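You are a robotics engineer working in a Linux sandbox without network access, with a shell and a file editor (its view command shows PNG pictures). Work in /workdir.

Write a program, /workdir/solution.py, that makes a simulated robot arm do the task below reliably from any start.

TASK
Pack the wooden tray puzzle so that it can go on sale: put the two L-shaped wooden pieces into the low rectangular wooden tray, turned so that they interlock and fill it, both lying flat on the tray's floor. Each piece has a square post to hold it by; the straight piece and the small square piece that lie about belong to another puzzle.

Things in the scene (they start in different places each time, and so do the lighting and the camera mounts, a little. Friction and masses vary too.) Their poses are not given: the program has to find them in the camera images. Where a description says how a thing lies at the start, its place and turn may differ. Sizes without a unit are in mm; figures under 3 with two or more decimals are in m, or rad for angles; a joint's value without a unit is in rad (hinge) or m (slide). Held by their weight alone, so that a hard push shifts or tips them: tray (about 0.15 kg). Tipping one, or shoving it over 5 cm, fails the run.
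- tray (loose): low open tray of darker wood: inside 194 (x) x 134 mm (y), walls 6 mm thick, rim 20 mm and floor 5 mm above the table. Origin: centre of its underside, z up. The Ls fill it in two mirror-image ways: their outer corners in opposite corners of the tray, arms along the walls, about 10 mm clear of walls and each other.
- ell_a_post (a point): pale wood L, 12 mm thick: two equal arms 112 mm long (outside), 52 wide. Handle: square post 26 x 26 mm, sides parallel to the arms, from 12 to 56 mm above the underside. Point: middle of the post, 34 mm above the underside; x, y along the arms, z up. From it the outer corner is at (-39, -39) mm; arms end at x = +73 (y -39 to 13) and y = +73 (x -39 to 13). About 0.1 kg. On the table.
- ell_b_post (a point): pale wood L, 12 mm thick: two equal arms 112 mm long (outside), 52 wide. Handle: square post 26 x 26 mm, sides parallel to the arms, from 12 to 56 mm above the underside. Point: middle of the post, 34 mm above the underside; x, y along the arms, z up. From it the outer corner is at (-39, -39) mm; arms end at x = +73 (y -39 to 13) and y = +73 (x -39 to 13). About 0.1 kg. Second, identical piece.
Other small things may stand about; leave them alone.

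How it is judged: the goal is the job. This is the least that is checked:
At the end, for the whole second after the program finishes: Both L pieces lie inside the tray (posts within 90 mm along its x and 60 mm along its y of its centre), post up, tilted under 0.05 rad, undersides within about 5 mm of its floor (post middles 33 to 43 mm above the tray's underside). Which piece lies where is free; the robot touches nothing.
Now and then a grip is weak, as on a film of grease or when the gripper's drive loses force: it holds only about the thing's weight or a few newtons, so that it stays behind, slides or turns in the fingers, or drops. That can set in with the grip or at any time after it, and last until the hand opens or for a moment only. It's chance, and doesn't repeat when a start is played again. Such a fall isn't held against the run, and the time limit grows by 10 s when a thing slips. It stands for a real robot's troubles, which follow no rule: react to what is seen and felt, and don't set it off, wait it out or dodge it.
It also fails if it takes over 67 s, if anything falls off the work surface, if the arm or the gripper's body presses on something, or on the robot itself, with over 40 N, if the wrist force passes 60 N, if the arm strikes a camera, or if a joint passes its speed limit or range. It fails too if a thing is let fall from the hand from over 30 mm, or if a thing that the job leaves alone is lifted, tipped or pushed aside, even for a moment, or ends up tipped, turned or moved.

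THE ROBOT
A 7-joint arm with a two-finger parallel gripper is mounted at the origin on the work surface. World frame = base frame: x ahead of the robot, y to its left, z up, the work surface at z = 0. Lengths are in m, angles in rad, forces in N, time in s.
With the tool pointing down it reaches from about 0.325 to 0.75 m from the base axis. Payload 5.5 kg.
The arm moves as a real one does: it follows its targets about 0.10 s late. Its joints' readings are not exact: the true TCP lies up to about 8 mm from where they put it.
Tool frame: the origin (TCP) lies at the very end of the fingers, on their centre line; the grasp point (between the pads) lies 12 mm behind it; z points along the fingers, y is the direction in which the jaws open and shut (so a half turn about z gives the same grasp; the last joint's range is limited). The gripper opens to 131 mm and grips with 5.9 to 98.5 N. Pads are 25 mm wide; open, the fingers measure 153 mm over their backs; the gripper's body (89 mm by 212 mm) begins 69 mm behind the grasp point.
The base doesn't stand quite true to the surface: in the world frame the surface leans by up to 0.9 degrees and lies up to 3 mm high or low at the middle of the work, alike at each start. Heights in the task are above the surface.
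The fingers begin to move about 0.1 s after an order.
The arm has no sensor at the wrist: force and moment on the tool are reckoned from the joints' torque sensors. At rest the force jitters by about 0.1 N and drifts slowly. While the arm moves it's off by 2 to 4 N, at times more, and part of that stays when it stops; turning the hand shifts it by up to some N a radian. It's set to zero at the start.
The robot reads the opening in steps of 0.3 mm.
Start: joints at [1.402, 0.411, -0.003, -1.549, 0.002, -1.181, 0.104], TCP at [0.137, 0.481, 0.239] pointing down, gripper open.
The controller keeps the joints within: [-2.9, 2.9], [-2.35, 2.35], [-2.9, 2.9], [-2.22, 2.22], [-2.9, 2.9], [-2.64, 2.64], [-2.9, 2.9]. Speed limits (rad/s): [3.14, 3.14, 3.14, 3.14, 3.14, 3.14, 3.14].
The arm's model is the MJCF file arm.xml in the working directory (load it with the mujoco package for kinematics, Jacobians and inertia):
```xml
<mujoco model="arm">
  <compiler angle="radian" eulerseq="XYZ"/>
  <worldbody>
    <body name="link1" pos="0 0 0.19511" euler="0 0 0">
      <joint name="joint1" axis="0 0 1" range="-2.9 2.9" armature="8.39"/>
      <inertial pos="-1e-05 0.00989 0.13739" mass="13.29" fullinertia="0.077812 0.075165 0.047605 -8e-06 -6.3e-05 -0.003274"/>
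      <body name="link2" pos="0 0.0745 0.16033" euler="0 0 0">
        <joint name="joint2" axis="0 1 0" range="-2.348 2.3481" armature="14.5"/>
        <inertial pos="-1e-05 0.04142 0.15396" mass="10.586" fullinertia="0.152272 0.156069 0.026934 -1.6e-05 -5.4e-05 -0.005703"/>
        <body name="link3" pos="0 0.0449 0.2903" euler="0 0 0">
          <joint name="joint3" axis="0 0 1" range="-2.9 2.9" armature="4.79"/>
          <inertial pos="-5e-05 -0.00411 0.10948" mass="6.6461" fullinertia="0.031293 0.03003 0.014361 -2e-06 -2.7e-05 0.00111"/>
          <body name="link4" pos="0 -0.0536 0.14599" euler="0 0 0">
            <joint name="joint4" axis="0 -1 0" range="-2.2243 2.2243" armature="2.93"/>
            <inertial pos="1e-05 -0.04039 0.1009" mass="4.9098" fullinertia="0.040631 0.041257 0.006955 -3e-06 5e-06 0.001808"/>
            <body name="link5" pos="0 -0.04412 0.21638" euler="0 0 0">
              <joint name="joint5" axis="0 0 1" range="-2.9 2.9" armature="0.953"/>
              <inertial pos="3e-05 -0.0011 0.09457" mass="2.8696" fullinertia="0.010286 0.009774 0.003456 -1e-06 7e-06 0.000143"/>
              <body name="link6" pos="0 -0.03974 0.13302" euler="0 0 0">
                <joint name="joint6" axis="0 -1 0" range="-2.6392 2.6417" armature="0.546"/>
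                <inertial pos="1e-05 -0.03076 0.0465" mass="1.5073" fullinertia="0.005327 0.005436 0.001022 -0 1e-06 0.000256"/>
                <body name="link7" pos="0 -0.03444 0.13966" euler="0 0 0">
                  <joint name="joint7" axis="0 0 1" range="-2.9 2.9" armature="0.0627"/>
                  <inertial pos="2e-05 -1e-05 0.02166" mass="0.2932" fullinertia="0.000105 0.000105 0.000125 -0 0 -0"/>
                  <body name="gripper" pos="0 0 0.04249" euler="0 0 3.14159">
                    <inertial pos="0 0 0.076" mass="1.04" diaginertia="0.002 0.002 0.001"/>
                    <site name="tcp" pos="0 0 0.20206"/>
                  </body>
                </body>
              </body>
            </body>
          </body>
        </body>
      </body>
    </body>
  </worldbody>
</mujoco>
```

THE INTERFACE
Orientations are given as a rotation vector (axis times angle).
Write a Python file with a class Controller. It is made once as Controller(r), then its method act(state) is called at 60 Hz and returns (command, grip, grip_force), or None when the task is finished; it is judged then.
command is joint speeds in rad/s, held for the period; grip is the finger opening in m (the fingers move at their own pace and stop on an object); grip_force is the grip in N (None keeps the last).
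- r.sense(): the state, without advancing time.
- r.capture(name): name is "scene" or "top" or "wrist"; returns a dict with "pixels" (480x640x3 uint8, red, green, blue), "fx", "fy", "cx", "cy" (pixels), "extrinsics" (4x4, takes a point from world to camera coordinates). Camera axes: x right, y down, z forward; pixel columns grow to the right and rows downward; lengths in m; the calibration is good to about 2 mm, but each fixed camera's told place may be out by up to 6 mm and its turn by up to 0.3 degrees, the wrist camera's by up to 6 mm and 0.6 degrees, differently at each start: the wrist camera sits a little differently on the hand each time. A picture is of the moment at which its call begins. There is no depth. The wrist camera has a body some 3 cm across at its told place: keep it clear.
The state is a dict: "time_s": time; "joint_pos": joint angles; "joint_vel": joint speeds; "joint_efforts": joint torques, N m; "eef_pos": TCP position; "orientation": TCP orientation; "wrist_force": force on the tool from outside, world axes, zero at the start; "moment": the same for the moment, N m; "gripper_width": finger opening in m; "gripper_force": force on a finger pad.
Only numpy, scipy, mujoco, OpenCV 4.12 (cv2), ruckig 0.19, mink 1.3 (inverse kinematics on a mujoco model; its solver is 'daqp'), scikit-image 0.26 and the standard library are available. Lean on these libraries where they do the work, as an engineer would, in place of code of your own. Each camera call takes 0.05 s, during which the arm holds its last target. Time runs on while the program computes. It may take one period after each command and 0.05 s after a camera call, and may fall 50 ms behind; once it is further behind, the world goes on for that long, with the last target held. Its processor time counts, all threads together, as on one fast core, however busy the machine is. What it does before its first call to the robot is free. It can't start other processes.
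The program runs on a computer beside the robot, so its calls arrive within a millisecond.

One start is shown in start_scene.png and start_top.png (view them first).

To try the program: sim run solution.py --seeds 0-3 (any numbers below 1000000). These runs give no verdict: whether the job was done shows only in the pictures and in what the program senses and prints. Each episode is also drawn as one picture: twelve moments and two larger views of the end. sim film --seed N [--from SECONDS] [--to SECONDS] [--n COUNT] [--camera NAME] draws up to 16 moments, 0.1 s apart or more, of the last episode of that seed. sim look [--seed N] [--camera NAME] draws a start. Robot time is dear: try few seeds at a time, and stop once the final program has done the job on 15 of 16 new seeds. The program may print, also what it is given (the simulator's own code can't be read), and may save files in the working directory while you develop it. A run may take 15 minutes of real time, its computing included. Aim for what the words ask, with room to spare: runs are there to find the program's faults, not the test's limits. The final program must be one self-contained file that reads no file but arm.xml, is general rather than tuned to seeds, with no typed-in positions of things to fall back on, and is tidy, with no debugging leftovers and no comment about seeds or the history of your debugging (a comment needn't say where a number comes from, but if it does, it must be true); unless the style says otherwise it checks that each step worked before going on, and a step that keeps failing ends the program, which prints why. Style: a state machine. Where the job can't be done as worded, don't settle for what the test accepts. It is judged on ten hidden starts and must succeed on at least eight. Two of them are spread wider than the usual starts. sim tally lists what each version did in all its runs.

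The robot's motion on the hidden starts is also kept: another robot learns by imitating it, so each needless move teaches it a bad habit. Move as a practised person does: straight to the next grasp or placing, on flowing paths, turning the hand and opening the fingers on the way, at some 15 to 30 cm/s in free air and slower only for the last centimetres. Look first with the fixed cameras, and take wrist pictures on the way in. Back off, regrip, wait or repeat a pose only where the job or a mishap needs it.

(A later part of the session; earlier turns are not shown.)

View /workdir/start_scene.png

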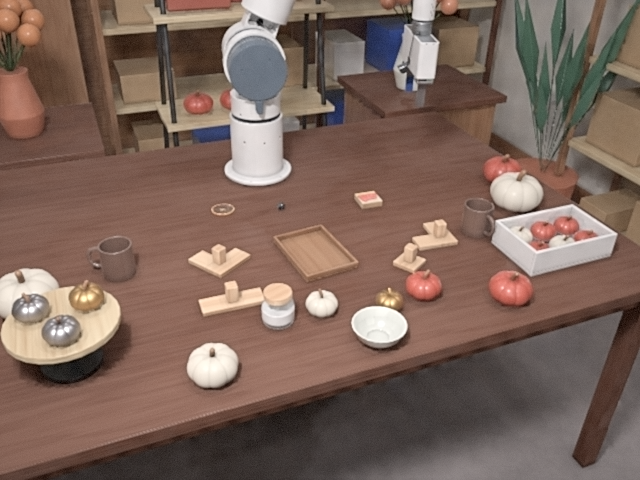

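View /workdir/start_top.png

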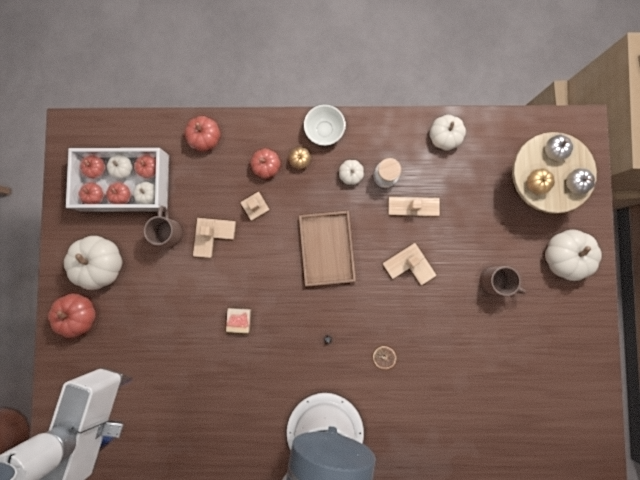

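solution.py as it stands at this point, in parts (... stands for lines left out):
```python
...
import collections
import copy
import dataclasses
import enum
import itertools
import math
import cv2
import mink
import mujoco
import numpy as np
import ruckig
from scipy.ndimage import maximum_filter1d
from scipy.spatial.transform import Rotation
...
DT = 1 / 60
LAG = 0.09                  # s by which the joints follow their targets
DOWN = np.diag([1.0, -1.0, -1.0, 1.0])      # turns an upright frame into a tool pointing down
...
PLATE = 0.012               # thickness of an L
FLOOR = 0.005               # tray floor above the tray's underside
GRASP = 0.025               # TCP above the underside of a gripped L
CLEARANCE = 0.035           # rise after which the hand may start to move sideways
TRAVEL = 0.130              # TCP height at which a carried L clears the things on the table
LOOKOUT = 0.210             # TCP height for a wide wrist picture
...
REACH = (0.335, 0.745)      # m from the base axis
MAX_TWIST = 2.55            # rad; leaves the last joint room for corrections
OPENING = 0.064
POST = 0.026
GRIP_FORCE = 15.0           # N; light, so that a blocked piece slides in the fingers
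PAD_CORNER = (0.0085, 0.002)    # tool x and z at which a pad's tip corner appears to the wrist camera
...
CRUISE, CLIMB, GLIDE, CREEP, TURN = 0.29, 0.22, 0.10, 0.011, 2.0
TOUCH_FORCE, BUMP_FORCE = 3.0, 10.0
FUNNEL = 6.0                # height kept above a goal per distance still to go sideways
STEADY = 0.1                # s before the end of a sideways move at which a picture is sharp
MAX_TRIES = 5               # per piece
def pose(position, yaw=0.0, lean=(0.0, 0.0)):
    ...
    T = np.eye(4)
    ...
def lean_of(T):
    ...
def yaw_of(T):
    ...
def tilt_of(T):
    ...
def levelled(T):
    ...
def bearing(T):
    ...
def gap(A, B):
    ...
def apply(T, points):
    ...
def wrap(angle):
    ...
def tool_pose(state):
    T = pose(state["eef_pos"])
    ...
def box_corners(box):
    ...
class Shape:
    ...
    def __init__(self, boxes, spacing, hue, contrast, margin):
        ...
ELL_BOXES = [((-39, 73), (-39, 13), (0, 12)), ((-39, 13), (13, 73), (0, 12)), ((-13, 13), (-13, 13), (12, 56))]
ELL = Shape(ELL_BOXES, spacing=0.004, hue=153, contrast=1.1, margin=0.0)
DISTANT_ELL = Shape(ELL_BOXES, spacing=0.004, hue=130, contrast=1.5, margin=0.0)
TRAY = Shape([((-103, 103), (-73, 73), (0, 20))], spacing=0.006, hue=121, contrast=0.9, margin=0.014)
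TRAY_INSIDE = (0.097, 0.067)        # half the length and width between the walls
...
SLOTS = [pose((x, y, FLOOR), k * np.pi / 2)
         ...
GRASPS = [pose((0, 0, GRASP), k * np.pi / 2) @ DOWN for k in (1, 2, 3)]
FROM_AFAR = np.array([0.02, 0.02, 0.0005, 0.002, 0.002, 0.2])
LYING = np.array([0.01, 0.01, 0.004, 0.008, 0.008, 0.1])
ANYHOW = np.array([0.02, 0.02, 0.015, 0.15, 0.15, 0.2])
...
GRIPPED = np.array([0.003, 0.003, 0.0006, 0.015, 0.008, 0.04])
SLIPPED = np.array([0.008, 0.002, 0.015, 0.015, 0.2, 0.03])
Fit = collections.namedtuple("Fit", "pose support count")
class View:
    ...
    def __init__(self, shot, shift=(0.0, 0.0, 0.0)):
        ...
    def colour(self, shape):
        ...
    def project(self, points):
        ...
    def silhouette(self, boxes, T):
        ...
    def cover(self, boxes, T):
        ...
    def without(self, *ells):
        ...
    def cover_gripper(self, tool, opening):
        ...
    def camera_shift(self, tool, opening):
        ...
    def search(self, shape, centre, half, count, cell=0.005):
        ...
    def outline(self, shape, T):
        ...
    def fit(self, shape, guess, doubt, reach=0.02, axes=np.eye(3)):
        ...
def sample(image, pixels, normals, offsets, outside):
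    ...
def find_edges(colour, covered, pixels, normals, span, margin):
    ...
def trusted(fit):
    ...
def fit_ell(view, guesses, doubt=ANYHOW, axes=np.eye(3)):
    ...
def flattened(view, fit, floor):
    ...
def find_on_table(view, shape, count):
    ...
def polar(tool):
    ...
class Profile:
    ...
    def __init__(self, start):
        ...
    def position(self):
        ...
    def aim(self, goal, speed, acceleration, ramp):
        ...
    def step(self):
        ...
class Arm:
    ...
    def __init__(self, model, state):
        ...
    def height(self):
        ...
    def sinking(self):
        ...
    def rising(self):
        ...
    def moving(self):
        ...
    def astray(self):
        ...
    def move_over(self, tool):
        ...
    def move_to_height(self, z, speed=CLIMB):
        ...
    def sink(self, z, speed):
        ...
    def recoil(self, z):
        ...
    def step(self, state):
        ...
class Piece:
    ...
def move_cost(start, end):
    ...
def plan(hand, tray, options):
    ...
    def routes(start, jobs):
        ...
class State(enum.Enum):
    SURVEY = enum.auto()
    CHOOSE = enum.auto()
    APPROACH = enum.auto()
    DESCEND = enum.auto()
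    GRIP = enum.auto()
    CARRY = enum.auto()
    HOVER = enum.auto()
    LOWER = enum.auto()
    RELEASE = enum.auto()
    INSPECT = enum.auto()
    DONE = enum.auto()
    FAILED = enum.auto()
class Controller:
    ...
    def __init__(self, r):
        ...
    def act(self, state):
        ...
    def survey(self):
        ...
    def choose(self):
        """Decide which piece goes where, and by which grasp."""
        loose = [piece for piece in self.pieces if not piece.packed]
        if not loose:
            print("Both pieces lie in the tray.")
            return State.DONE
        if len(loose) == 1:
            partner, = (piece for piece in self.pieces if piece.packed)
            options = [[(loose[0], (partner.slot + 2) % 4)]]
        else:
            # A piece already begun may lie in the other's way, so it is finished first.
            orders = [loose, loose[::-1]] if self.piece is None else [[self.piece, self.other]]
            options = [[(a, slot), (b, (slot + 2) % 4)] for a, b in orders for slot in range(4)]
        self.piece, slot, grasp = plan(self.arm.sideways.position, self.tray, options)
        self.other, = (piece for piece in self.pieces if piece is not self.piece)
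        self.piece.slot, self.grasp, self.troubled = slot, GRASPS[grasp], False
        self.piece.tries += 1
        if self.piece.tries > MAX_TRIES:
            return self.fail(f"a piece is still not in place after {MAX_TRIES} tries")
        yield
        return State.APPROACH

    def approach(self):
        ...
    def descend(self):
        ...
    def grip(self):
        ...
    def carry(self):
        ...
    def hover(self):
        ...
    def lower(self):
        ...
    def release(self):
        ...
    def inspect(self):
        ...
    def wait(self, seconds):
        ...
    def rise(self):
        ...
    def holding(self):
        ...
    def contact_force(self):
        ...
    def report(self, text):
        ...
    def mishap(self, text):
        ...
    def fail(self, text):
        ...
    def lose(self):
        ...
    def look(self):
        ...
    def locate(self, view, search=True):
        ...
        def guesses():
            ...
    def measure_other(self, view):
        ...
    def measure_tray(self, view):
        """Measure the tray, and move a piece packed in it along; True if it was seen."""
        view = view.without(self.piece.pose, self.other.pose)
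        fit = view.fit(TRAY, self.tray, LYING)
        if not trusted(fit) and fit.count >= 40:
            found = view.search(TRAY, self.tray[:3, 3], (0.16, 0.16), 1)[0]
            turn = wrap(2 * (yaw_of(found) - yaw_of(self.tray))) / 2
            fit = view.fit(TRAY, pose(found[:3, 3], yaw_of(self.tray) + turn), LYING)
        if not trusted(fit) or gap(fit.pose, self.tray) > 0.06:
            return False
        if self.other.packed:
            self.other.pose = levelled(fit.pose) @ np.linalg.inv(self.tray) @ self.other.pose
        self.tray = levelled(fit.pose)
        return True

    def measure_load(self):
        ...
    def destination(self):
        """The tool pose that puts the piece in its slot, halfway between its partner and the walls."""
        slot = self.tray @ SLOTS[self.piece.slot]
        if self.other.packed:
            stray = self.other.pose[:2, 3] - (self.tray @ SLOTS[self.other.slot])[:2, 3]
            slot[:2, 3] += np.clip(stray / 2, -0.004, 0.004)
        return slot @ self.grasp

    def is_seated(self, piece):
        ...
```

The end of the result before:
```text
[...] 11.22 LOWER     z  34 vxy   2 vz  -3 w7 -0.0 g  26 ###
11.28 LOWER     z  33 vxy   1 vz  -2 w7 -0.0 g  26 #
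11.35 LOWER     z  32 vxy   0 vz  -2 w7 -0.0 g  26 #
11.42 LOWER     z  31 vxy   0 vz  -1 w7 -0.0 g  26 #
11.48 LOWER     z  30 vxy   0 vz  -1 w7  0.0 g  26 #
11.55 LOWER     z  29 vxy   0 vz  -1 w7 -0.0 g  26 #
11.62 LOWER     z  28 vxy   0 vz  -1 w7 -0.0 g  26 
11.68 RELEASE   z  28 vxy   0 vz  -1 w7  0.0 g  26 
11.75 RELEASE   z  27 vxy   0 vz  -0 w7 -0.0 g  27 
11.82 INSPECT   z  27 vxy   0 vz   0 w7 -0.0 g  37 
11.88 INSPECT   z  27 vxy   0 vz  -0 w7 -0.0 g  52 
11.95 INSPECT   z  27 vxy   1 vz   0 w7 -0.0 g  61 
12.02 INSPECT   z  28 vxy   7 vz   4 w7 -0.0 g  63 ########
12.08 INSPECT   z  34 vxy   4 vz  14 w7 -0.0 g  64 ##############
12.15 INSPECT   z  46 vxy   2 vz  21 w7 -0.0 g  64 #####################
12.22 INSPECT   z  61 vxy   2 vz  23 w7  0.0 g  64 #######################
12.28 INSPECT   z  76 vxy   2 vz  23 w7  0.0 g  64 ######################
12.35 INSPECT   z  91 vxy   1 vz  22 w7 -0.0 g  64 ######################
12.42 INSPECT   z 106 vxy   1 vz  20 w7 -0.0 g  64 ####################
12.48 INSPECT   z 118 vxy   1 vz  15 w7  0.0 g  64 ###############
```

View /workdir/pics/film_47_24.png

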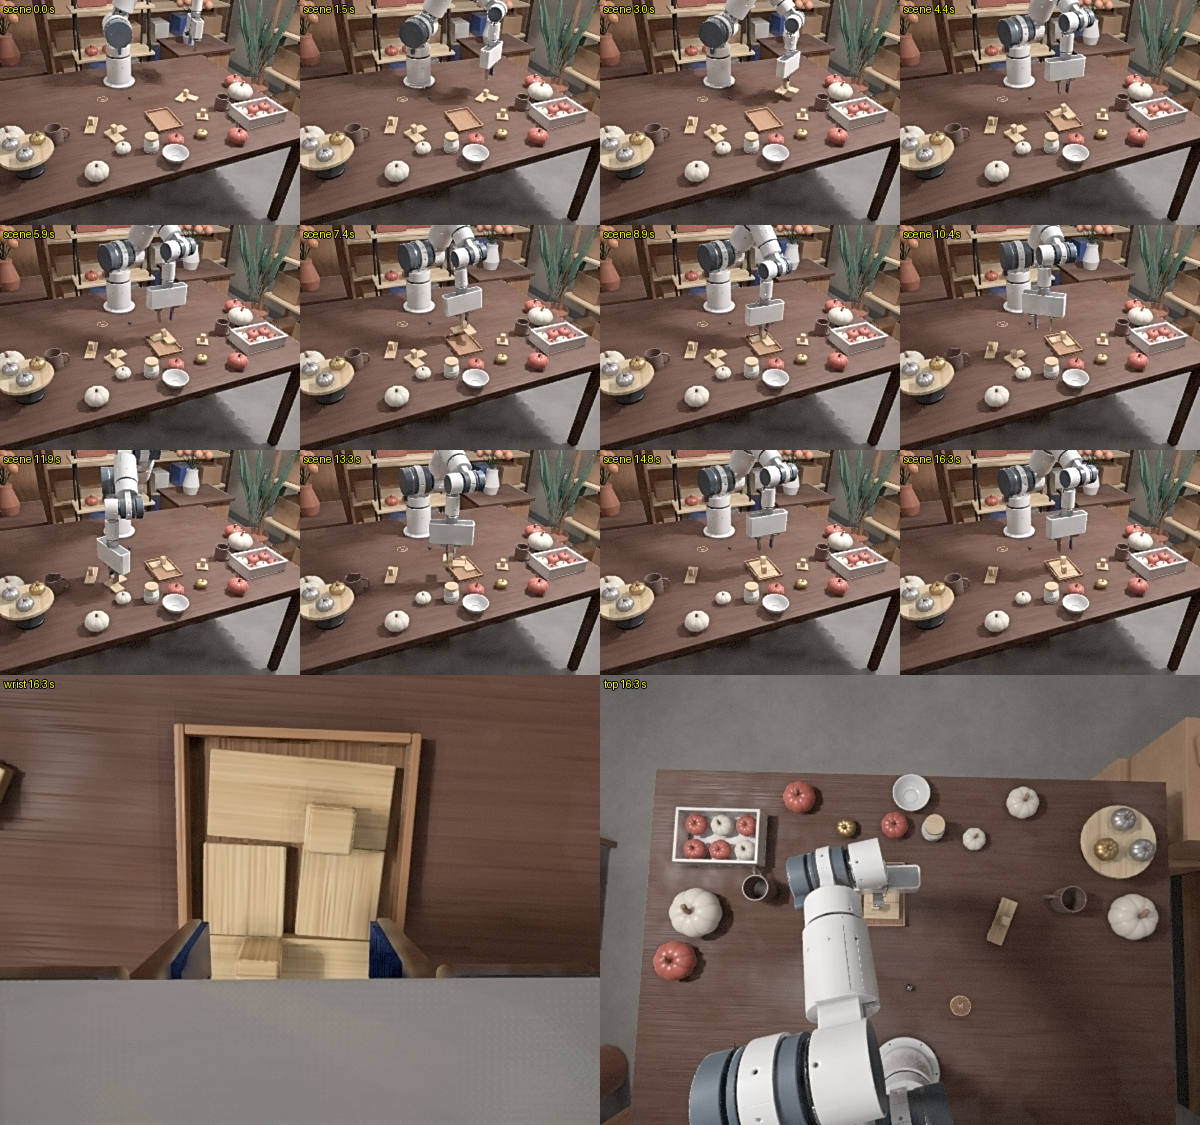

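```bash
cd /workdir; python - <<'E'
import pickle,numpy as np
D=pickle.load(open('/workdir/data/r_192259460.pkl','rb'))
z=np.array([x[2][2,3] for x in D['ticks'] if 'LOWER' in x[4]][:75]); print((np.diff(z)*6000).round(1))
s=open('solution.py').read()
def rep(a,b):
    global s
    assert s.count(a)==1,(s.count(a),a)
    s=s.replace(a,b)
def between(a,b,new):
    global s
    i=s.index(a); j=s.index(b,i); s=s[:i]+new+s[j:]
between("        else:\n            # A piece already begun","        self.piece, slot, grasp = plan",'''        elif self.piece is not None and gap(self.other.pose, self.tray) < 0.09:
            # The partner was pushed out of place: it is put right first, unless the piece lies on it.
            jobs = [(self.piece, self.piece.slot), (self.other, self.other.slot)]
            options = [jobs if self.piece.pose[2, 3] > self.other.pose[2, 3] + 0.003 else jobs[::-1]]
        else:
            # A piece already begun may lie in the other's way, so it is finished first.
            orders = [loose, loose[::-1]] if self.piece is None else [[self.piece, self.other]]
            options = [[(a, slot), (b, (slot + 2) % 4)] for a, b in orders for slot in range(4)]
''')
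between("        if self.other.packed:\n            stray","        return slot @ self.grasp",'''        stray = self.other.pose[:2, 3] - (self.tray @ SLOTS[(self.piece.slot + 2) % 4])[:2, 3]
        if np.linalg.norm(stray) < 0.02:
            slot[:2, 3] += np.clip(stray / 2, -0.005, 0.005)
''')
open('solution.py','w').write(s)
E
cat solution.py
```

```text
[-10.7 -12.  -13.7 -15.6 -17.5 -19.1 -20.3 -21.2 -21.8 -22.  -22.  -22.
 -22.  -22.  -22.  -21.9 -21.6 -20.9 -19.9 -18.6 -16.9 -15.  -13.  -11.
  -9.1  -7.5  -6.2  -5.3  -4.7  -4.4  -4.4  -4.8  -5.5  -6.1  -6.3  -6.3
  -5.9  -5.1  -4.1  -2.9  -1.9  -1.4  -1.1  -1.2  -1.6  -2.3  -2.7  -2.8
  -2.5  -1.9  -1.3  -1.1  -1.1  -1.4  -1.5  -1.3  -1.1  -1.1  -1.1  -1.1
  -1.1  -1.1  -1.1  -1.1  -1.1  -1.1  -1.1  -1.1  -1.1  -1.1  -1.1  -1.1
  -1.1  -1.1]
"""Pack two L-shaped wooden pieces into a tray so that they interlock.

The top camera finds the pieces and the tray. The wrist camera refines each piece on the way
in, measures the carried piece against the tray, and checks the result on the way out.
Controller is a state machine; Arm turns its goals into smooth joint speeds.
"""
import collections
import copy
import dataclasses
import enum
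import itertools
import math

import cv2
import mink
import mujoco
import numpy as np
import ruckig
from scipy.ndimage import maximum_filter1d
from scipy.spatial.transform import Rotation

cv2.setNumThreads(1)

DT = 1 / 60
LAG = 0.09                  # s by which the joints follow their targets
DOWN = np.diag([1.0, -1.0, -1.0, 1.0])      # turns an upright frame into a tool pointing down

# Heights, m
PLATE = 0.012               # thickness of an L
FLOOR = 0.005               # tray floor above the tray's underside
GRASP = 0.025               # TCP above the underside of a gripped L
CLEARANCE = 0.035           # rise after which the hand may start to move sideways
TRAVEL = 0.130              # TCP height at which a carried L clears the things on the table
LOOKOUT = 0.210             # TCP height for a wide wrist picture

# Arm and gripper
REACH = (0.335, 0.745)      # m from the base axis
MAX_TWIST = 2.55            # rad; leaves the last joint room for corrections
OPENING = 0.064
POST = 0.026
GRIP_FORCE = 15.0           # N; light, so that a blocked piece slides in the fingers
PAD_CORNER = (0.0085, 0.002)    # tool x and z at which a pad's tip corner appears to the wrist camera

# Speeds in m/s and rad/s, forces in N
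CRUISE, CLIMB, GLIDE, CREEP, TURN = 0.29, 0.22, 0.10, 0.011, 2.0
TOUCH_FORCE, BUMP_FORCE = 3.0, 10.0
FUNNEL = 6.0                # height kept above a goal per distance still to go sideways
STEADY = 0.1                # s before the end of a sideways move at which a picture is sharp

MAX_TRIES = 5               # per piece


# ---------------------------------------------------------------- geometry

def pose(position, yaw=0.0, lean=(0.0, 0.0)):
    """A frame turned by yaw about z and then leant about a horizontal axis."""
    T = np.eye(4)
    T[:3, :3] = (Rotation.from_rotvec([*lean, 0.0]) * Rotation.from_rotvec([0.0, 0.0, yaw])).as_matrix()
    T[:3, 3] = position
    return T


def lean_of(T):
    axis = np.array([-T[1, 2], T[0, 2]])
    sine = np.linalg.norm(axis)
    return axis * np.arctan2(sine, T[2, 2]) / max(sine, 1e-9)


def yaw_of(T):
    return np.arctan2(T[1, 0] - T[0, 1], T[0, 0] + T[1, 1])


def tilt_of(T):
    return np.linalg.norm(lean_of(T))


def levelled(T):
    return pose(T[:3, 3], yaw_of(T))


def bearing(T):
    return np.arctan2(T[1, 3], T[0, 3])


def gap(A, B):
    """Horizontal distance between two frames."""
    return np.linalg.norm(A[:2, 3] - B[:2, 3])


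def apply(T, points):
    return points @ T[:3, :3].T + T[:3, 3]


def wrap(angle):
    return (angle + np.pi) % (2 * np.pi) - np.pi


def tool_pose(state):
    T = pose(state["eef_pos"])
    T[:3, :3] = Rotation.from_rotvec(state["orientation"]).as_matrix()
    return T


def box_corners(box):
    return np.array(list(itertools.product(*box)))


class Shape:
    """A solid made of boxes (x, y, z ranges in mm), with sample points along their edges.

    `hue` is a direction, in degrees, in Lab's a-b plane. Along it the solid stands out by at
    least `contrast` from everything within `margin` outside its silhouette.
    """

    def __init__(self, boxes, spacing, hue, contrast, margin):
        boxes = np.array(boxes) / 1000
        self.corners = [box_corners(box) for box in boxes]
        self.hue, self.contrast, self.margin = math.radians(hue), contrast, margin
        axes, samples = np.eye(3), []
        for box, (k, i, j) in itertools.product(boxes, ((0, 1, 2), (1, 2, 0), (2, 0, 1))):
            steps = np.arange(box[k, 0] + spacing, box[k, 1] - 0.7 * spacing, spacing)
            for a, b, s in itertools.product((0, 1), (0, 1), steps):
                point = s * axes[k] + box[i, a] * axes[i] + box[j, b] * axes[j]
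                samples.append((point, axes[k], (2 * a - 1) * axes[i], (2 * b - 1) * axes[j]))
        self.points, self.along, self.face_a, self.face_b = np.array(samples).transpose(1, 0, 2)


# An L's frame lies on its underside, below the middle of the post. From close by its hue has to
# tell it from the tray; from afar, from the white and red things on the table.
ELL_BOXES = [((-39, 73), (-39, 13), (0, 12)), ((-39, 13), (13, 73), (0, 12)), ((-13, 13), (-13, 13), (12, 56))]
ELL = Shape(ELL_BOXES, spacing=0.004, hue=153, contrast=1.1, margin=0.0)
DISTANT_ELL = Shape(ELL_BOXES, spacing=0.004, hue=130, contrast=1.5, margin=0.0)
TRAY = Shape([((-103, 103), (-73, 73), (0, 20))], spacing=0.006, hue=121, contrast=0.9, margin=0.014)
TRAY_INSIDE = (0.097, 0.067)        # half the length and width between the walls

# An L's places in the tray's frame; slots k and k + 2 interlock.
SLOTS = [pose((x, y, FLOOR), k * np.pi / 2)
         for k, (x, y) in enumerate([(-0.048, -0.018), (0.048, -0.018), (0.048, 0.018), (-0.048, 0.018)])]
# The tool's poses in an L's frame for gripping the post. The fourth way, with the wrist camera
# facing along the tray, is left out: both ends of the tray would be hidden from it.
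GRASPS = [pose((0, 0, GRASP), k * np.pi / 2) @ DOWN for k in (1, 2, 3)]


# ---------------------------------------------------------------- vision

# Expected error of a first guess: x, y, z in m, then turns about x, y, z in rad.
FROM_AFAR = np.array([0.02, 0.02, 0.0005, 0.002, 0.002, 0.2])
LYING = np.array([0.01, 0.01, 0.004, 0.008, 0.008, 0.1])
ANYHOW = np.array([0.02, 0.02, 0.015, 0.15, 0.15, 0.2])
# The same in the tool's axes. Between the pads a piece can only slide in x and z and swing about y.
GRIPPED = np.array([0.003, 0.003, 0.0006, 0.015, 0.008, 0.04])
SLIPPED = np.array([0.008, 0.002, 0.015, 0.015, 0.2, 0.03])

Fit = collections.namedtuple("Fit", "pose support count")


class View:
    """One picture with its camera model, and a mask of the pixels known to be covered."""

    def __init__(self, shot, shift=(0.0, 0.0, 0.0)):
        self.K = np.array([[shot["fx"], 0, shot["cx"]], [0, shot["fy"], shot["cy"]], [0, 0, 1]])
        self.T = pose(shift) @ np.array(shot["extrinsics"])
        self.eye = np.linalg.inv(self.T)[:3, 3]
        lab = cv2.cvtColor(np.asarray(shot["pixels"], np.float32) / 255, cv2.COLOR_RGB2Lab)
        _, self.a, self.b = cv2.split(cv2.GaussianBlur(lab, (0, 0), 1.0))
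        self.covered = np.zeros(self.a.shape, np.uint8)

    def colour(self, shape):
        return math.cos(shape.hue) * self.a + math.sin(shape.hue) * self.b

    def project(self, points):
        p = apply(self.T, points) @ self.K.T
        return p[:, :2] / np.maximum(p[:, 2:], 0.01)

    def silhouette(self, boxes, T):
        mask = np.zeros_like(self.covered)
        for corners in boxes:
            hull = cv2.convexHull(np.round(16 * self.project(apply(T, corners))).astype(np.int32))
            cv2.fillConvexPoly(mask, hull, 1, shift=4)
        return mask

    def cover(self, boxes, T):
        self.covered = self.covered | cv2.dilate(self.silhouette(boxes, T), np.ones((7, 7), np.uint8))

    def without(self, *ells):
        """A copy of the view in which Ls at the given poses are masked."""
        view = copy.copy(self)
        for ell in ells:
            view.cover(ELL.corners, ell)
        return view

    def cover_gripper(self, tool, opening):
        boxes = [box_corners(((-0.04, 0.024), (-0.11, 0.11), (-0.09, -0.08)))]
        for side in (-1, 1):
            tip = box_corners(((-0.012, 0.012), side * (opening / 2 + np.array([0, 0.007])), (0.0,)))
            root = box_corners(((-0.016, 0.016), side * (opening / 2 + np.array([0, 0.018])), (-0.08,)))
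            boxes.append(np.vstack([tip, root]))
        self.cover(boxes, tool)

    def camera_shift(self, tool, opening):
        """The correction to the wrist camera's place that puts the blue pads where they are seen."""
        count, _, stats, _ = cv2.connectedComponentsWithStats((self.b < -4).astype(np.uint8))
        pads = sorted(sorted(stats[1:], key=lambda blob: -blob[4])[:2], key=lambda blob: blob[0])
        if count < 3 or min(pad[4] for pad in pads) < 1000:
            return np.zeros(3)
        left, right = pads
        seen = np.array([[left[0] + left[2] - 1, left[1], 1], [right[0], right[1], 1]]) @ np.linalg.inv(self.K).T
        corners = np.array([[PAD_CORNER[0], side * opening / 2, PAD_CORNER[1]] for side in (-1, 1)])
        shift = seen.mean(0) * opening / (seen[1, 0] - seen[0, 0]) - apply(self.T @ tool, corners).mean(0)
        return shift if np.linalg.norm(shift) < 0.015 else np.zeros(3)

    def search(self, shape, centre, half, count, cell=0.005):
        """Rough level poses of a shape within centre +- half, by template matching on a plan view."""
        origin = np.asarray(centre[:2]) - half
        size = tuple((2 * np.asarray(half) / cell).astype(int))
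        grid = np.array([[cell, 0, origin[0]], [0, cell, origin[1]], [0, 0, centre[2] + PLATE], [0, 0, 1]])
        colour = self.colour(shape)
        floor = float(np.median(colour[::4, ::4]))
        colour = np.where(self.covered, floor, np.clip(colour, floor - 1, floor + 12))
        plan = cv2.warpPerspective(colour, self.K @ self.T[:3] @ grid, size, borderValue=floor,
                                   flags=cv2.INTER_LINEAR | cv2.WARP_INVERSE_MAP)
        n = int(np.linalg.norm(np.vstack(shape.corners)[:, :2], axis=1).max() / cell) + 4
        turns = np.radians(np.arange(0, 180 if shape is TRAY else 360, 10))
        scores = []
        for yaw in turns:
            inside = np.zeros((2 * n + 1, 2 * n + 1), np.uint8)
            for corners in shape.corners:
                outline = np.round(apply(pose(0, yaw), corners)[:, :2] / cell + n).astype(np.int32)
                cv2.fillConvexPoly(inside, cv2.convexHull(outline), 1)
            around = cv2.dilate(inside, cv2.getStructuringElement(cv2.MORPH_ELLIPSE, (7, 7))) - inside
            kernel = (inside / inside.sum() - around / around.sum()).astype(np.float32)
            scores.append(cv2.filter2D(plan, -1, kernel, borderType=cv2.BORDER_REPLICATE))
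        scores = np.array(scores)
        best, found = scores.max(0), []
        for _ in range(count):
            i, j = cv2.minMaxLoc(best)[3]
            found.append(pose([*(origin + cell * np.array([i, j])), centre[2]], turns[scores[:, j, i].argmax()]))
            cv2.circle(best, (i, j), int(0.05 / cell), -1e3, -1)
        return found

    def outline(self, shape, T):
        """Points of the shape's visible silhouette, their pixels and outward normals, and how vague each is.

        A bottom edge is vague: the side face above it may be shaded to the background's colour.
        """
        to_eye = apply(np.linalg.inv(T), self.eye) - shape.points
        rim = ((to_eye * shape.face_a).sum(1) > 0) != ((to_eye * shape.face_b).sum(1) > 0)
        local = shape.points[rim]
        points = apply(T, local)
        pixels = self.project(points)
        tangent = self.project(apply(T, local + 1e-3 * shape.along[rim])) - pixels
        outward = self.project(apply(T, local + 1e-3 * (shape.face_a + shape.face_b)[rim])) - pixels
        normals = tangent[:, ::-1] * [1, -1]
        normals *= np.sign((normals * outward).sum(1, keepdims=True)) / np.linalg.norm(normals, axis=1, keepdims=True)
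        own = sample(self.silhouette(shape.corners, T), pixels, normals, np.array([2.5]), 1)[:, 0]
        covered = sample(self.covered, pixels, normals, np.array([-3.0, 3.0]), 1).any(1)
        keep = (own == 0) & ~covered & (np.linalg.norm(tangent, axis=1) > 0.1)
        return points[keep], pixels[keep], normals[keep], np.where(local[keep, 2] > 0, 1.0, 2.5)

    def fit(self, shape, guess, doubt, reach=0.02, axes=np.eye(3)):
        """Refine a pose until the shape's silhouette lies on the colour edges.

        `doubt` is the guess's expected error along and about `axes`; edges are sought within
        `reach`. Returns the pose, the share of the silhouette that an edge supports, and
        the number of silhouette points in view.
        """
        colour = self.colour(shape)
        per_metre = self.K[0, 0] / np.linalg.norm(guess[:3, 3] - self.eye)
        change, T = np.zeros(6), guess
        for share in (1.0, 1.0, 0.6, 0.35, 0.2, 0.2, 0.2):
            points, pixels, normals, vague = self.outline(shape, T)
            if len(points) < 12:
                return Fit(guess, 0.0, 0)
            span = max(4, int(share * reach * per_metre))
            offsets, falls = find_edges(colour, self.covered, pixels, normals, span, int(shape.margin * per_metre))
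            found = falls > shape.contrast
            arms = points - T[:3, 3]
            moves = [np.broadcast_to(e, arms.shape) for e in axes.T] + [np.cross(e, arms) for e in axes.T]
            J = np.stack([((self.project(points + 1e-4 * m) - pixels) * normals).sum(1) / 1e-4 for m in moves], 1)
            scale, step = max(1.0, span / 5), np.zeros(6)
            for k in range(6):
                weights = found / (1 + (k > 0) * ((offsets - J @ step) / scale) ** 2) / (3 * scale * vague) ** 2
                step = np.linalg.solve(J.T * weights @ J + np.diag(doubt ** -2.0),
                                       J.T * weights @ offsets - change / doubt ** 2)
            change += step
            T = pose(guess[:3, 3] + axes @ change[:3])
            T[:3, :3] = Rotation.from_rotvec(axes @ change[3:]).as_matrix() @ guess[:3, :3]
        close = np.abs(offsets - J @ step) < np.maximum(1.2, 0.0012 * vague * per_metre)
        return Fit(T, np.average(found & close, weights=vague ** -2), len(points))


def sample(image, pixels, normals, offsets, outside):
    """Image values at the given offsets along each normal."""
    at = (pixels[:, None] + offsets[None, :, None] * normals[:, None]).astype(np.float32)
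    return cv2.remap(image, at[..., 0], at[..., 1], cv2.INTER_LINEAR, borderValue=outside)


def find_edges(colour, covered, pixels, normals, span, margin):
    """The offset and size of the best outward fall in colour within span pixels along each normal."""
    along = np.arange(-span - 2, span + margin + 2.1, 0.5)
    profile = sample(colour, pixels, normals, along, 0)
    blocked = sample(covered, pixels, normals, along, 1) > 0
    beyond = maximum_filter1d(np.where(blocked, -1e3, profile), 2 * margin + 1, origin=-margin)
    n = 4 * span + 1
    offsets, inner, outer = along[4:4 + n], slice(0, n), slice(8, 8 + n)     # 2 pixels to either side
< truncated lines 313-543 >
        if self.arm is None:
            self.arm, self.opening = Arm(self.model, state), state["gripper_width"]
        while self.state in self.handlers:
            try:
                next(self.running)
                return self.arm.step(self.sensed), self.opening, GRIP_FORCE
            except StopIteration as finished:
                self.state = finished.value
                if self.state in self.handlers:
                    self.running = self.handlers[self.state]()
        return None

    # ---- states

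    def survey(self):
        """Calibrate the wrist camera on the finger pads; find the tray and both Ls from a fixed camera."""
        wrist = View(self.r.capture("wrist"))
        self.camera_shift = wrist.camera_shift(tool_pose(self.sensed), self.sensed["gripper_width"])
        for camera in ("top", "scene", "top"):
            view = View(self.r.capture(camera))
            trays, ells = find_on_table(view, TRAY, 1), find_on_table(view, DISTANT_ELL, 2)
            if trays and len(ells) == 2:
                self.tray, self.pieces = trays[0], [Piece(ell) for ell in ells]
                return State.CHOOSE
            yield
        return self.fail("the tray and both Ls could not be found")

    def choose(self):
        """Decide which piece goes where, and by which grasp."""
        loose = [piece for piece in self.pieces if not piece.packed]
        if not loose:
            print("Both pieces lie in the tray.")
            return State.DONE
        if len(loose) == 1:
            partner, = (piece for piece in self.pieces if piece.packed)
            options = [[(loose[0], (partner.slot + 2) % 4)]]
        elif self.piece is not None and gap(self.other.pose, self.tray) < 0.09:
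            # The partner was pushed out of place: it is put right first, unless the piece lies on it.
            jobs = [(self.piece, self.piece.slot), (self.other, self.other.slot)]
            options = [jobs if self.piece.pose[2, 3] > self.other.pose[2, 3] + 0.003 else jobs[::-1]]
        else:
            # A piece already begun may lie in the other's way, so it is finished first.
            orders = [loose, loose[::-1]] if self.piece is None else [[self.piece, self.other]]
            options = [[(a, slot), (b, (slot + 2) % 4)] for a, b in orders for slot in range(4)]
        self.piece, slot, grasp = plan(self.arm.sideways.position, self.tray, options)
        self.other, = (piece for piece in self.pieces if piece is not self.piece)
        self.piece.slot, self.grasp, self.troubled = slot, GRASPS[grasp], False
        self.piece.tries += 1
        if self.piece.tries > MAX_TRIES:
            return self.fail(f"a piece is still not in place after {MAX_TRIES} tries")
        yield
        return State.APPROACH

    def approach(self):
        """Travel to above the piece and measure it with the wrist camera on the way in."""
        self.opening = OPENING
        yield from self.rise()
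        goal = self.piece.pose @ self.grasp
        self.arm.move_over(goal)
        yield
        slope = np.clip((self.arm.height - TRAVEL) / max(self.arm.sideways.time_left - 0.3, 0.3), 0.03, CLIMB)
        while self.arm.sideways.time_left > STEADY or self.arm.rising:
            if not self.arm.rising:
                self.arm.sink(goal[2, 3], slope if self.arm.height > TRAVEL + 0.005 else GLIDE)
            yield
        view, _ = self.look()
        if not self.locate(view):
            return self.mishap("the piece is not where it was expected")
        return State.DESCEND

    def descend(self):
        """Bring the open fingers down around the post."""
        goal = self.piece.pose @ self.grasp
        self.arm.move_over(goal)
        while self.arm.height > goal[2, 3] + 0.003:
            if self.contact_force() > BUMP_FORCE:
                self.arm.recoil(TRAVEL)
                return self.mishap("the fingers met something on the way down")
            self.arm.sink(goal[2, 3], CLIMB)
            yield
        self.arm.move_to_height(goal[2, 3])
        return State.GRIP

    def grip(self):
        """Close the fingers and check that the post is between them."""
        self.opening = 0.0
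        widths = collections.deque([OPENING, 0.0], maxlen=4)
        for _ in range(int(1.0 / DT)):
            yield
            widths.append(self.sensed["gripper_width"])
            if np.ptp(widths) < 0.0005 and widths[-1] < OPENING - 0.01:
                break
        if abs(widths[-1] - POST) > 0.005:
            self.opening = OPENING
            yield from self.wait(0.25)
            return self.mishap("the fingers did not close on the post")
        return State.CARRY

    def carry(self):
        """Lift the piece, swing it over its slot, and measure it against the tray on the way in."""
        for _ in self.rise():
            if not self.holding():
                return self.lose()
            yield
        goal = self.destination()
        self.arm.move_over(goal)
        while self.arm.sideways.time_left > STEADY or self.arm.rising:
            if not self.holding():
                return self.lose()
            if not self.arm.rising:
                self.arm.sink(goal[2, 3], GLIDE)
            yield
        return State.LOWER if self.measure_load() else State.HOVER

    def hover(self):
        """Stop above the slot for a second look."""
        self.report("no clear view of the piece and the tray; looking again")
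        self.arm.move_over(self.destination())
        self.arm.move_to_height(TRAVEL + 0.02)
        while self.arm.moving:
            if not self.holding():
                return self.lose()
            yield
        if not self.measure_load():
            self.report("still no clear view; setting the piece down by feel")
        return State.LOWER

    def lower(self):
        """Set the piece down, slowing to a creep, until it touches the floor."""
        goal = self.destination()
        self.arm.move_over(goal)
        while self.arm.height > goal[2, 3] - 0.005:
            if not self.holding():
                return self.lose()
            above = self.sensed["eef_pos"][2] - goal[2, 3]
            if self.contact_force() > (TOUCH_FORCE if above < 0.004 else BUMP_FORCE):
                if above > 0.0085 and not self.troubled:
                    self.troubled = True
                    self.report("the piece met something above the floor; lining it up again")
                    self.arm.recoil(TRAVEL)
                    return State.CARRY
                self.arm.recoil(self.sensed["eef_pos"][2])
                break
            speed = np.clip(CREEP + 4.5 * (self.arm.height - goal[2, 3] - 0.003), CREEP, CLIMB)
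            self.arm.sink(goal[2, 3] - 0.006, speed)
            yield
        return State.RELEASE

    def release(self):
        """Let go, and check the first piece from where the hand stands."""
        self.piece.pose = tool_pose(self.sensed) @ np.linalg.inv(self.grasp)
        self.opening = OPENING
        for _ in range(int(1.0 / DT)):
            yield
            if self.sensed["gripper_width"] > POST + 0.010:
                break
        else:
            return self.fail("the fingers did not open")
        if not self.other.packed:
            view, _ = self.look()
            if self.locate(view, search=False):
                self.measure_tray(view)
                self.piece.packed = self.is_seated(self.piece)
        return State.CHOOSE if self.piece.packed else State.INSPECT

    def inspect(self):
        """Look down on the piece from above, wherever it went, and judge what is packed."""
        self.opening = OPENING
        yield from self.rise()
        # After trouble at the tray the partner may have been moved too, so take in the whole tray.
        spot = self.tray if self.troubled and gap(self.piece.pose, self.tray) < 0.09 else self.piece.pose
        twist = np.clip(self.arm.sideways.position[2], -MAX_TWIST, MAX_TWIST)
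        for height in (TRAVEL, LOOKOUT):
            self.arm.move_over(pose(spot[:3, 3], bearing(spot) + twist) @ DOWN)
            self.arm.move_to_height(height)
            while self.arm.moving:
                yield
            view, _ = self.look()
            if self.locate(view):
                self.measure_tray(view)
                self.measure_other(view)
                self.piece.packed = self.is_seated(self.piece)
                self.other.packed = self.other.packed and self.is_seated(self.other)
                return State.CHOOSE
        for camera in ("scene", "top"):
            for ell in find_on_table(View(self.r.capture(camera)), DISTANT_ELL, 2):
                if gap(ell, self.other.pose) > 0.04:
                    self.piece.pose = ell
                    return State.CHOOSE
        return self.fail("a piece can no longer be found lying post up")

    # ---- moves and senses shared by the states

    def wait(self, seconds):
        for _ in range(round(seconds / DT)):
            yield

    def rise(self):
        """Start up to the travel height, and go on until the hand may move sideways."""
        clear = min(self.arm.height + CLEARANCE, TRAVEL - 0.03)
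        while self.arm.sinking:
            yield
        if self.arm.height < TRAVEL:
            self.arm.move_to_height(TRAVEL)
        while self.arm.height < clear:
            yield

    def holding(self):
        return self.sensed["gripper_width"] > POST - 0.004

    def contact_force(self):
        """The upward force on the tool, over its level of the last half second."""
        return self.push[-1] - np.median(self.push)

    def report(self, text):
        print(f"{self.sensed['time_s']:.1f} s, {self.state.name}: {text}")

    def mishap(self, text):
        self.report(text)
        self.troubled = True
        return State.INSPECT

    def fail(self, text):
        self.report(f"giving up: {text}")
        return State.FAILED

    def lose(self):
        """The piece has left the fingers: expect it below the hand."""
        fell_from = tool_pose(self.sensed) @ np.linalg.inv(self.grasp)
        self.piece.pose = pose([*fell_from[:2, 3], self.tray[2, 3] + FLOOR], yaw_of(fell_from))
        self.opening = OPENING
        self.arm.recoil(TRAVEL)
        self.arm.move_over(self.arm.T)
        return self.mishap("the piece slipped out of the fingers")

    # ---- what the wrist camera tells

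    def look(self):
        """A wrist picture with the gripper masked, and the tool's pose at that moment."""
        state = self.r.sense()
        view, tool = View(self.r.capture("wrist"), self.camera_shift), tool_pose(state)
        view.cover_gripper(tool, state["gripper_width"])
        return view, tool

    def locate(self, view, search=True):
        """Measure the current piece where it lies; True if it was seen."""
        view = view.without(self.other.pose)
        guess = self.piece.pose

        def guesses():
            yield guess
            if search:
                yield from view.search(ELL, guess[:3, 3], (0.16, 0.16), 4)

        fit = fit_ell(view, guesses())
        if fit is None:
            return False
        self.piece.pose = flattened(view, fit, self.tray[2, 3] + FLOOR)
        if not self.frames_matched and gap(self.piece.pose, guess) < 0.025:
            # The fixed camera's error is much the same for everything that it saw.
            error = pose(self.piece.pose[:3, 3] - guess[:3, 3])
            self.tray, self.other.pose = error @ self.tray, error @ self.other.pose
        self.frames_matched = True
        return True

    def measure_other(self, view):
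        view = view.without(self.piece.pose)
        fit = fit_ell(view, [self.other.pose])
        if fit is not None and fit.count >= 50:
            self.other.pose = flattened(view, fit, self.tray[2, 3] + FLOOR)

    def measure_tray(self, view):
        """Measure the tray, and move a piece packed in it along; True if it was seen."""
        view = view.without(self.piece.pose, self.other.pose)
        fit = view.fit(TRAY, self.tray, LYING)
        if not trusted(fit) and fit.count >= 40:
            found = view.search(TRAY, self.tray[:3, 3], (0.16, 0.16), 1)[0]
            turn = wrap(2 * (yaw_of(found) - yaw_of(self.tray))) / 2
            fit = view.fit(TRAY, pose(found[:3, 3], yaw_of(self.tray) + turn), LYING)
        if not trusted(fit) or gap(fit.pose, self.tray) > 0.06:
            return False
        if self.other.packed:
            self.other.pose = levelled(fit.pose) @ np.linalg.inv(self.tray) @ self.other.pose
        self.tray = levelled(fit.pose)
        return True

    def measure_load(self):
        """Measure how the piece sits in the fingers and where the tray is; True if both were seen."""
        view, tool = self.look()
        near, held = view.without(self.other.pose), np.linalg.inv(self.grasp)
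        fit = near.fit(ELL, tool @ held, GRIPPED, 0.005, tool[:3, :3])
        seen = fit.support >= 0.6
        if fit.support < 0.8:
            slips = [pose((0, 0, slide), 0.0, (0.0, swing)) for slide in (0.0, 0.02) for swing in (0.0, -0.25, 0.25)]
            slipped = fit_ell(near, (tool @ slip @ held for slip in slips), SLIPPED, tool[:3, :3])
            if slipped is not None and slipped.support > max(0.85, fit.support + 0.15):
                self.report("the piece has shifted in the fingers")
                fit, seen = slipped, True
        if seen:
            self.grasp = np.linalg.inv(fit.pose) @ tool
        self.piece.pose = tool @ np.linalg.inv(self.grasp)
        return self.measure_tray(view) and seen

    def destination(self):
        """The tool pose that puts the piece in its slot, halfway between its partner and the walls."""
        slot = self.tray @ SLOTS[self.piece.slot]
        stray = self.other.pose[:2, 3] - (self.tray @ SLOTS[(self.piece.slot + 2) % 4])[:2, 3]
        if np.linalg.norm(stray) < 0.02:
            slot[:2, 3] += np.clip(stray / 2, -0.005, 0.005)
        return slot @ self.grasp

    def is_seated(self, piece):
        """Whether a piece lies flat in its slot, and either leaves its partner room or is clear of it."""
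        partner, = (other for other in self.pieces if other is not piece)
        error = np.linalg.inv(self.tray @ SLOTS[piece.slot]) @ piece.pose
        if error[2, 3] > 0.0045 or tilt_of(error) > 0.05:
            return False
        stray = np.abs(apply(error, ELL.points) - ELL.points)[:, :2].max()
        if stray < 0.008 and not partner.packed:
            return True
        in_tray = apply(np.linalg.inv(self.tray) @ piece.pose, ELL.points)[:, :2]
        in_partner = apply(np.linalg.inv(partner.pose) @ piece.pose, ELL.points)[:, :2]
        overlap = max(np.minimum(in_partner - box.min(0)[:2], box.max(0)[:2] - in_partner).min(1).max()
                      for box in ELL.corners)
        return partner.packed and stray < 0.02 and max(overlap, (np.abs(in_tray) - TRAY_INSIDE).max()) < 0.002
```

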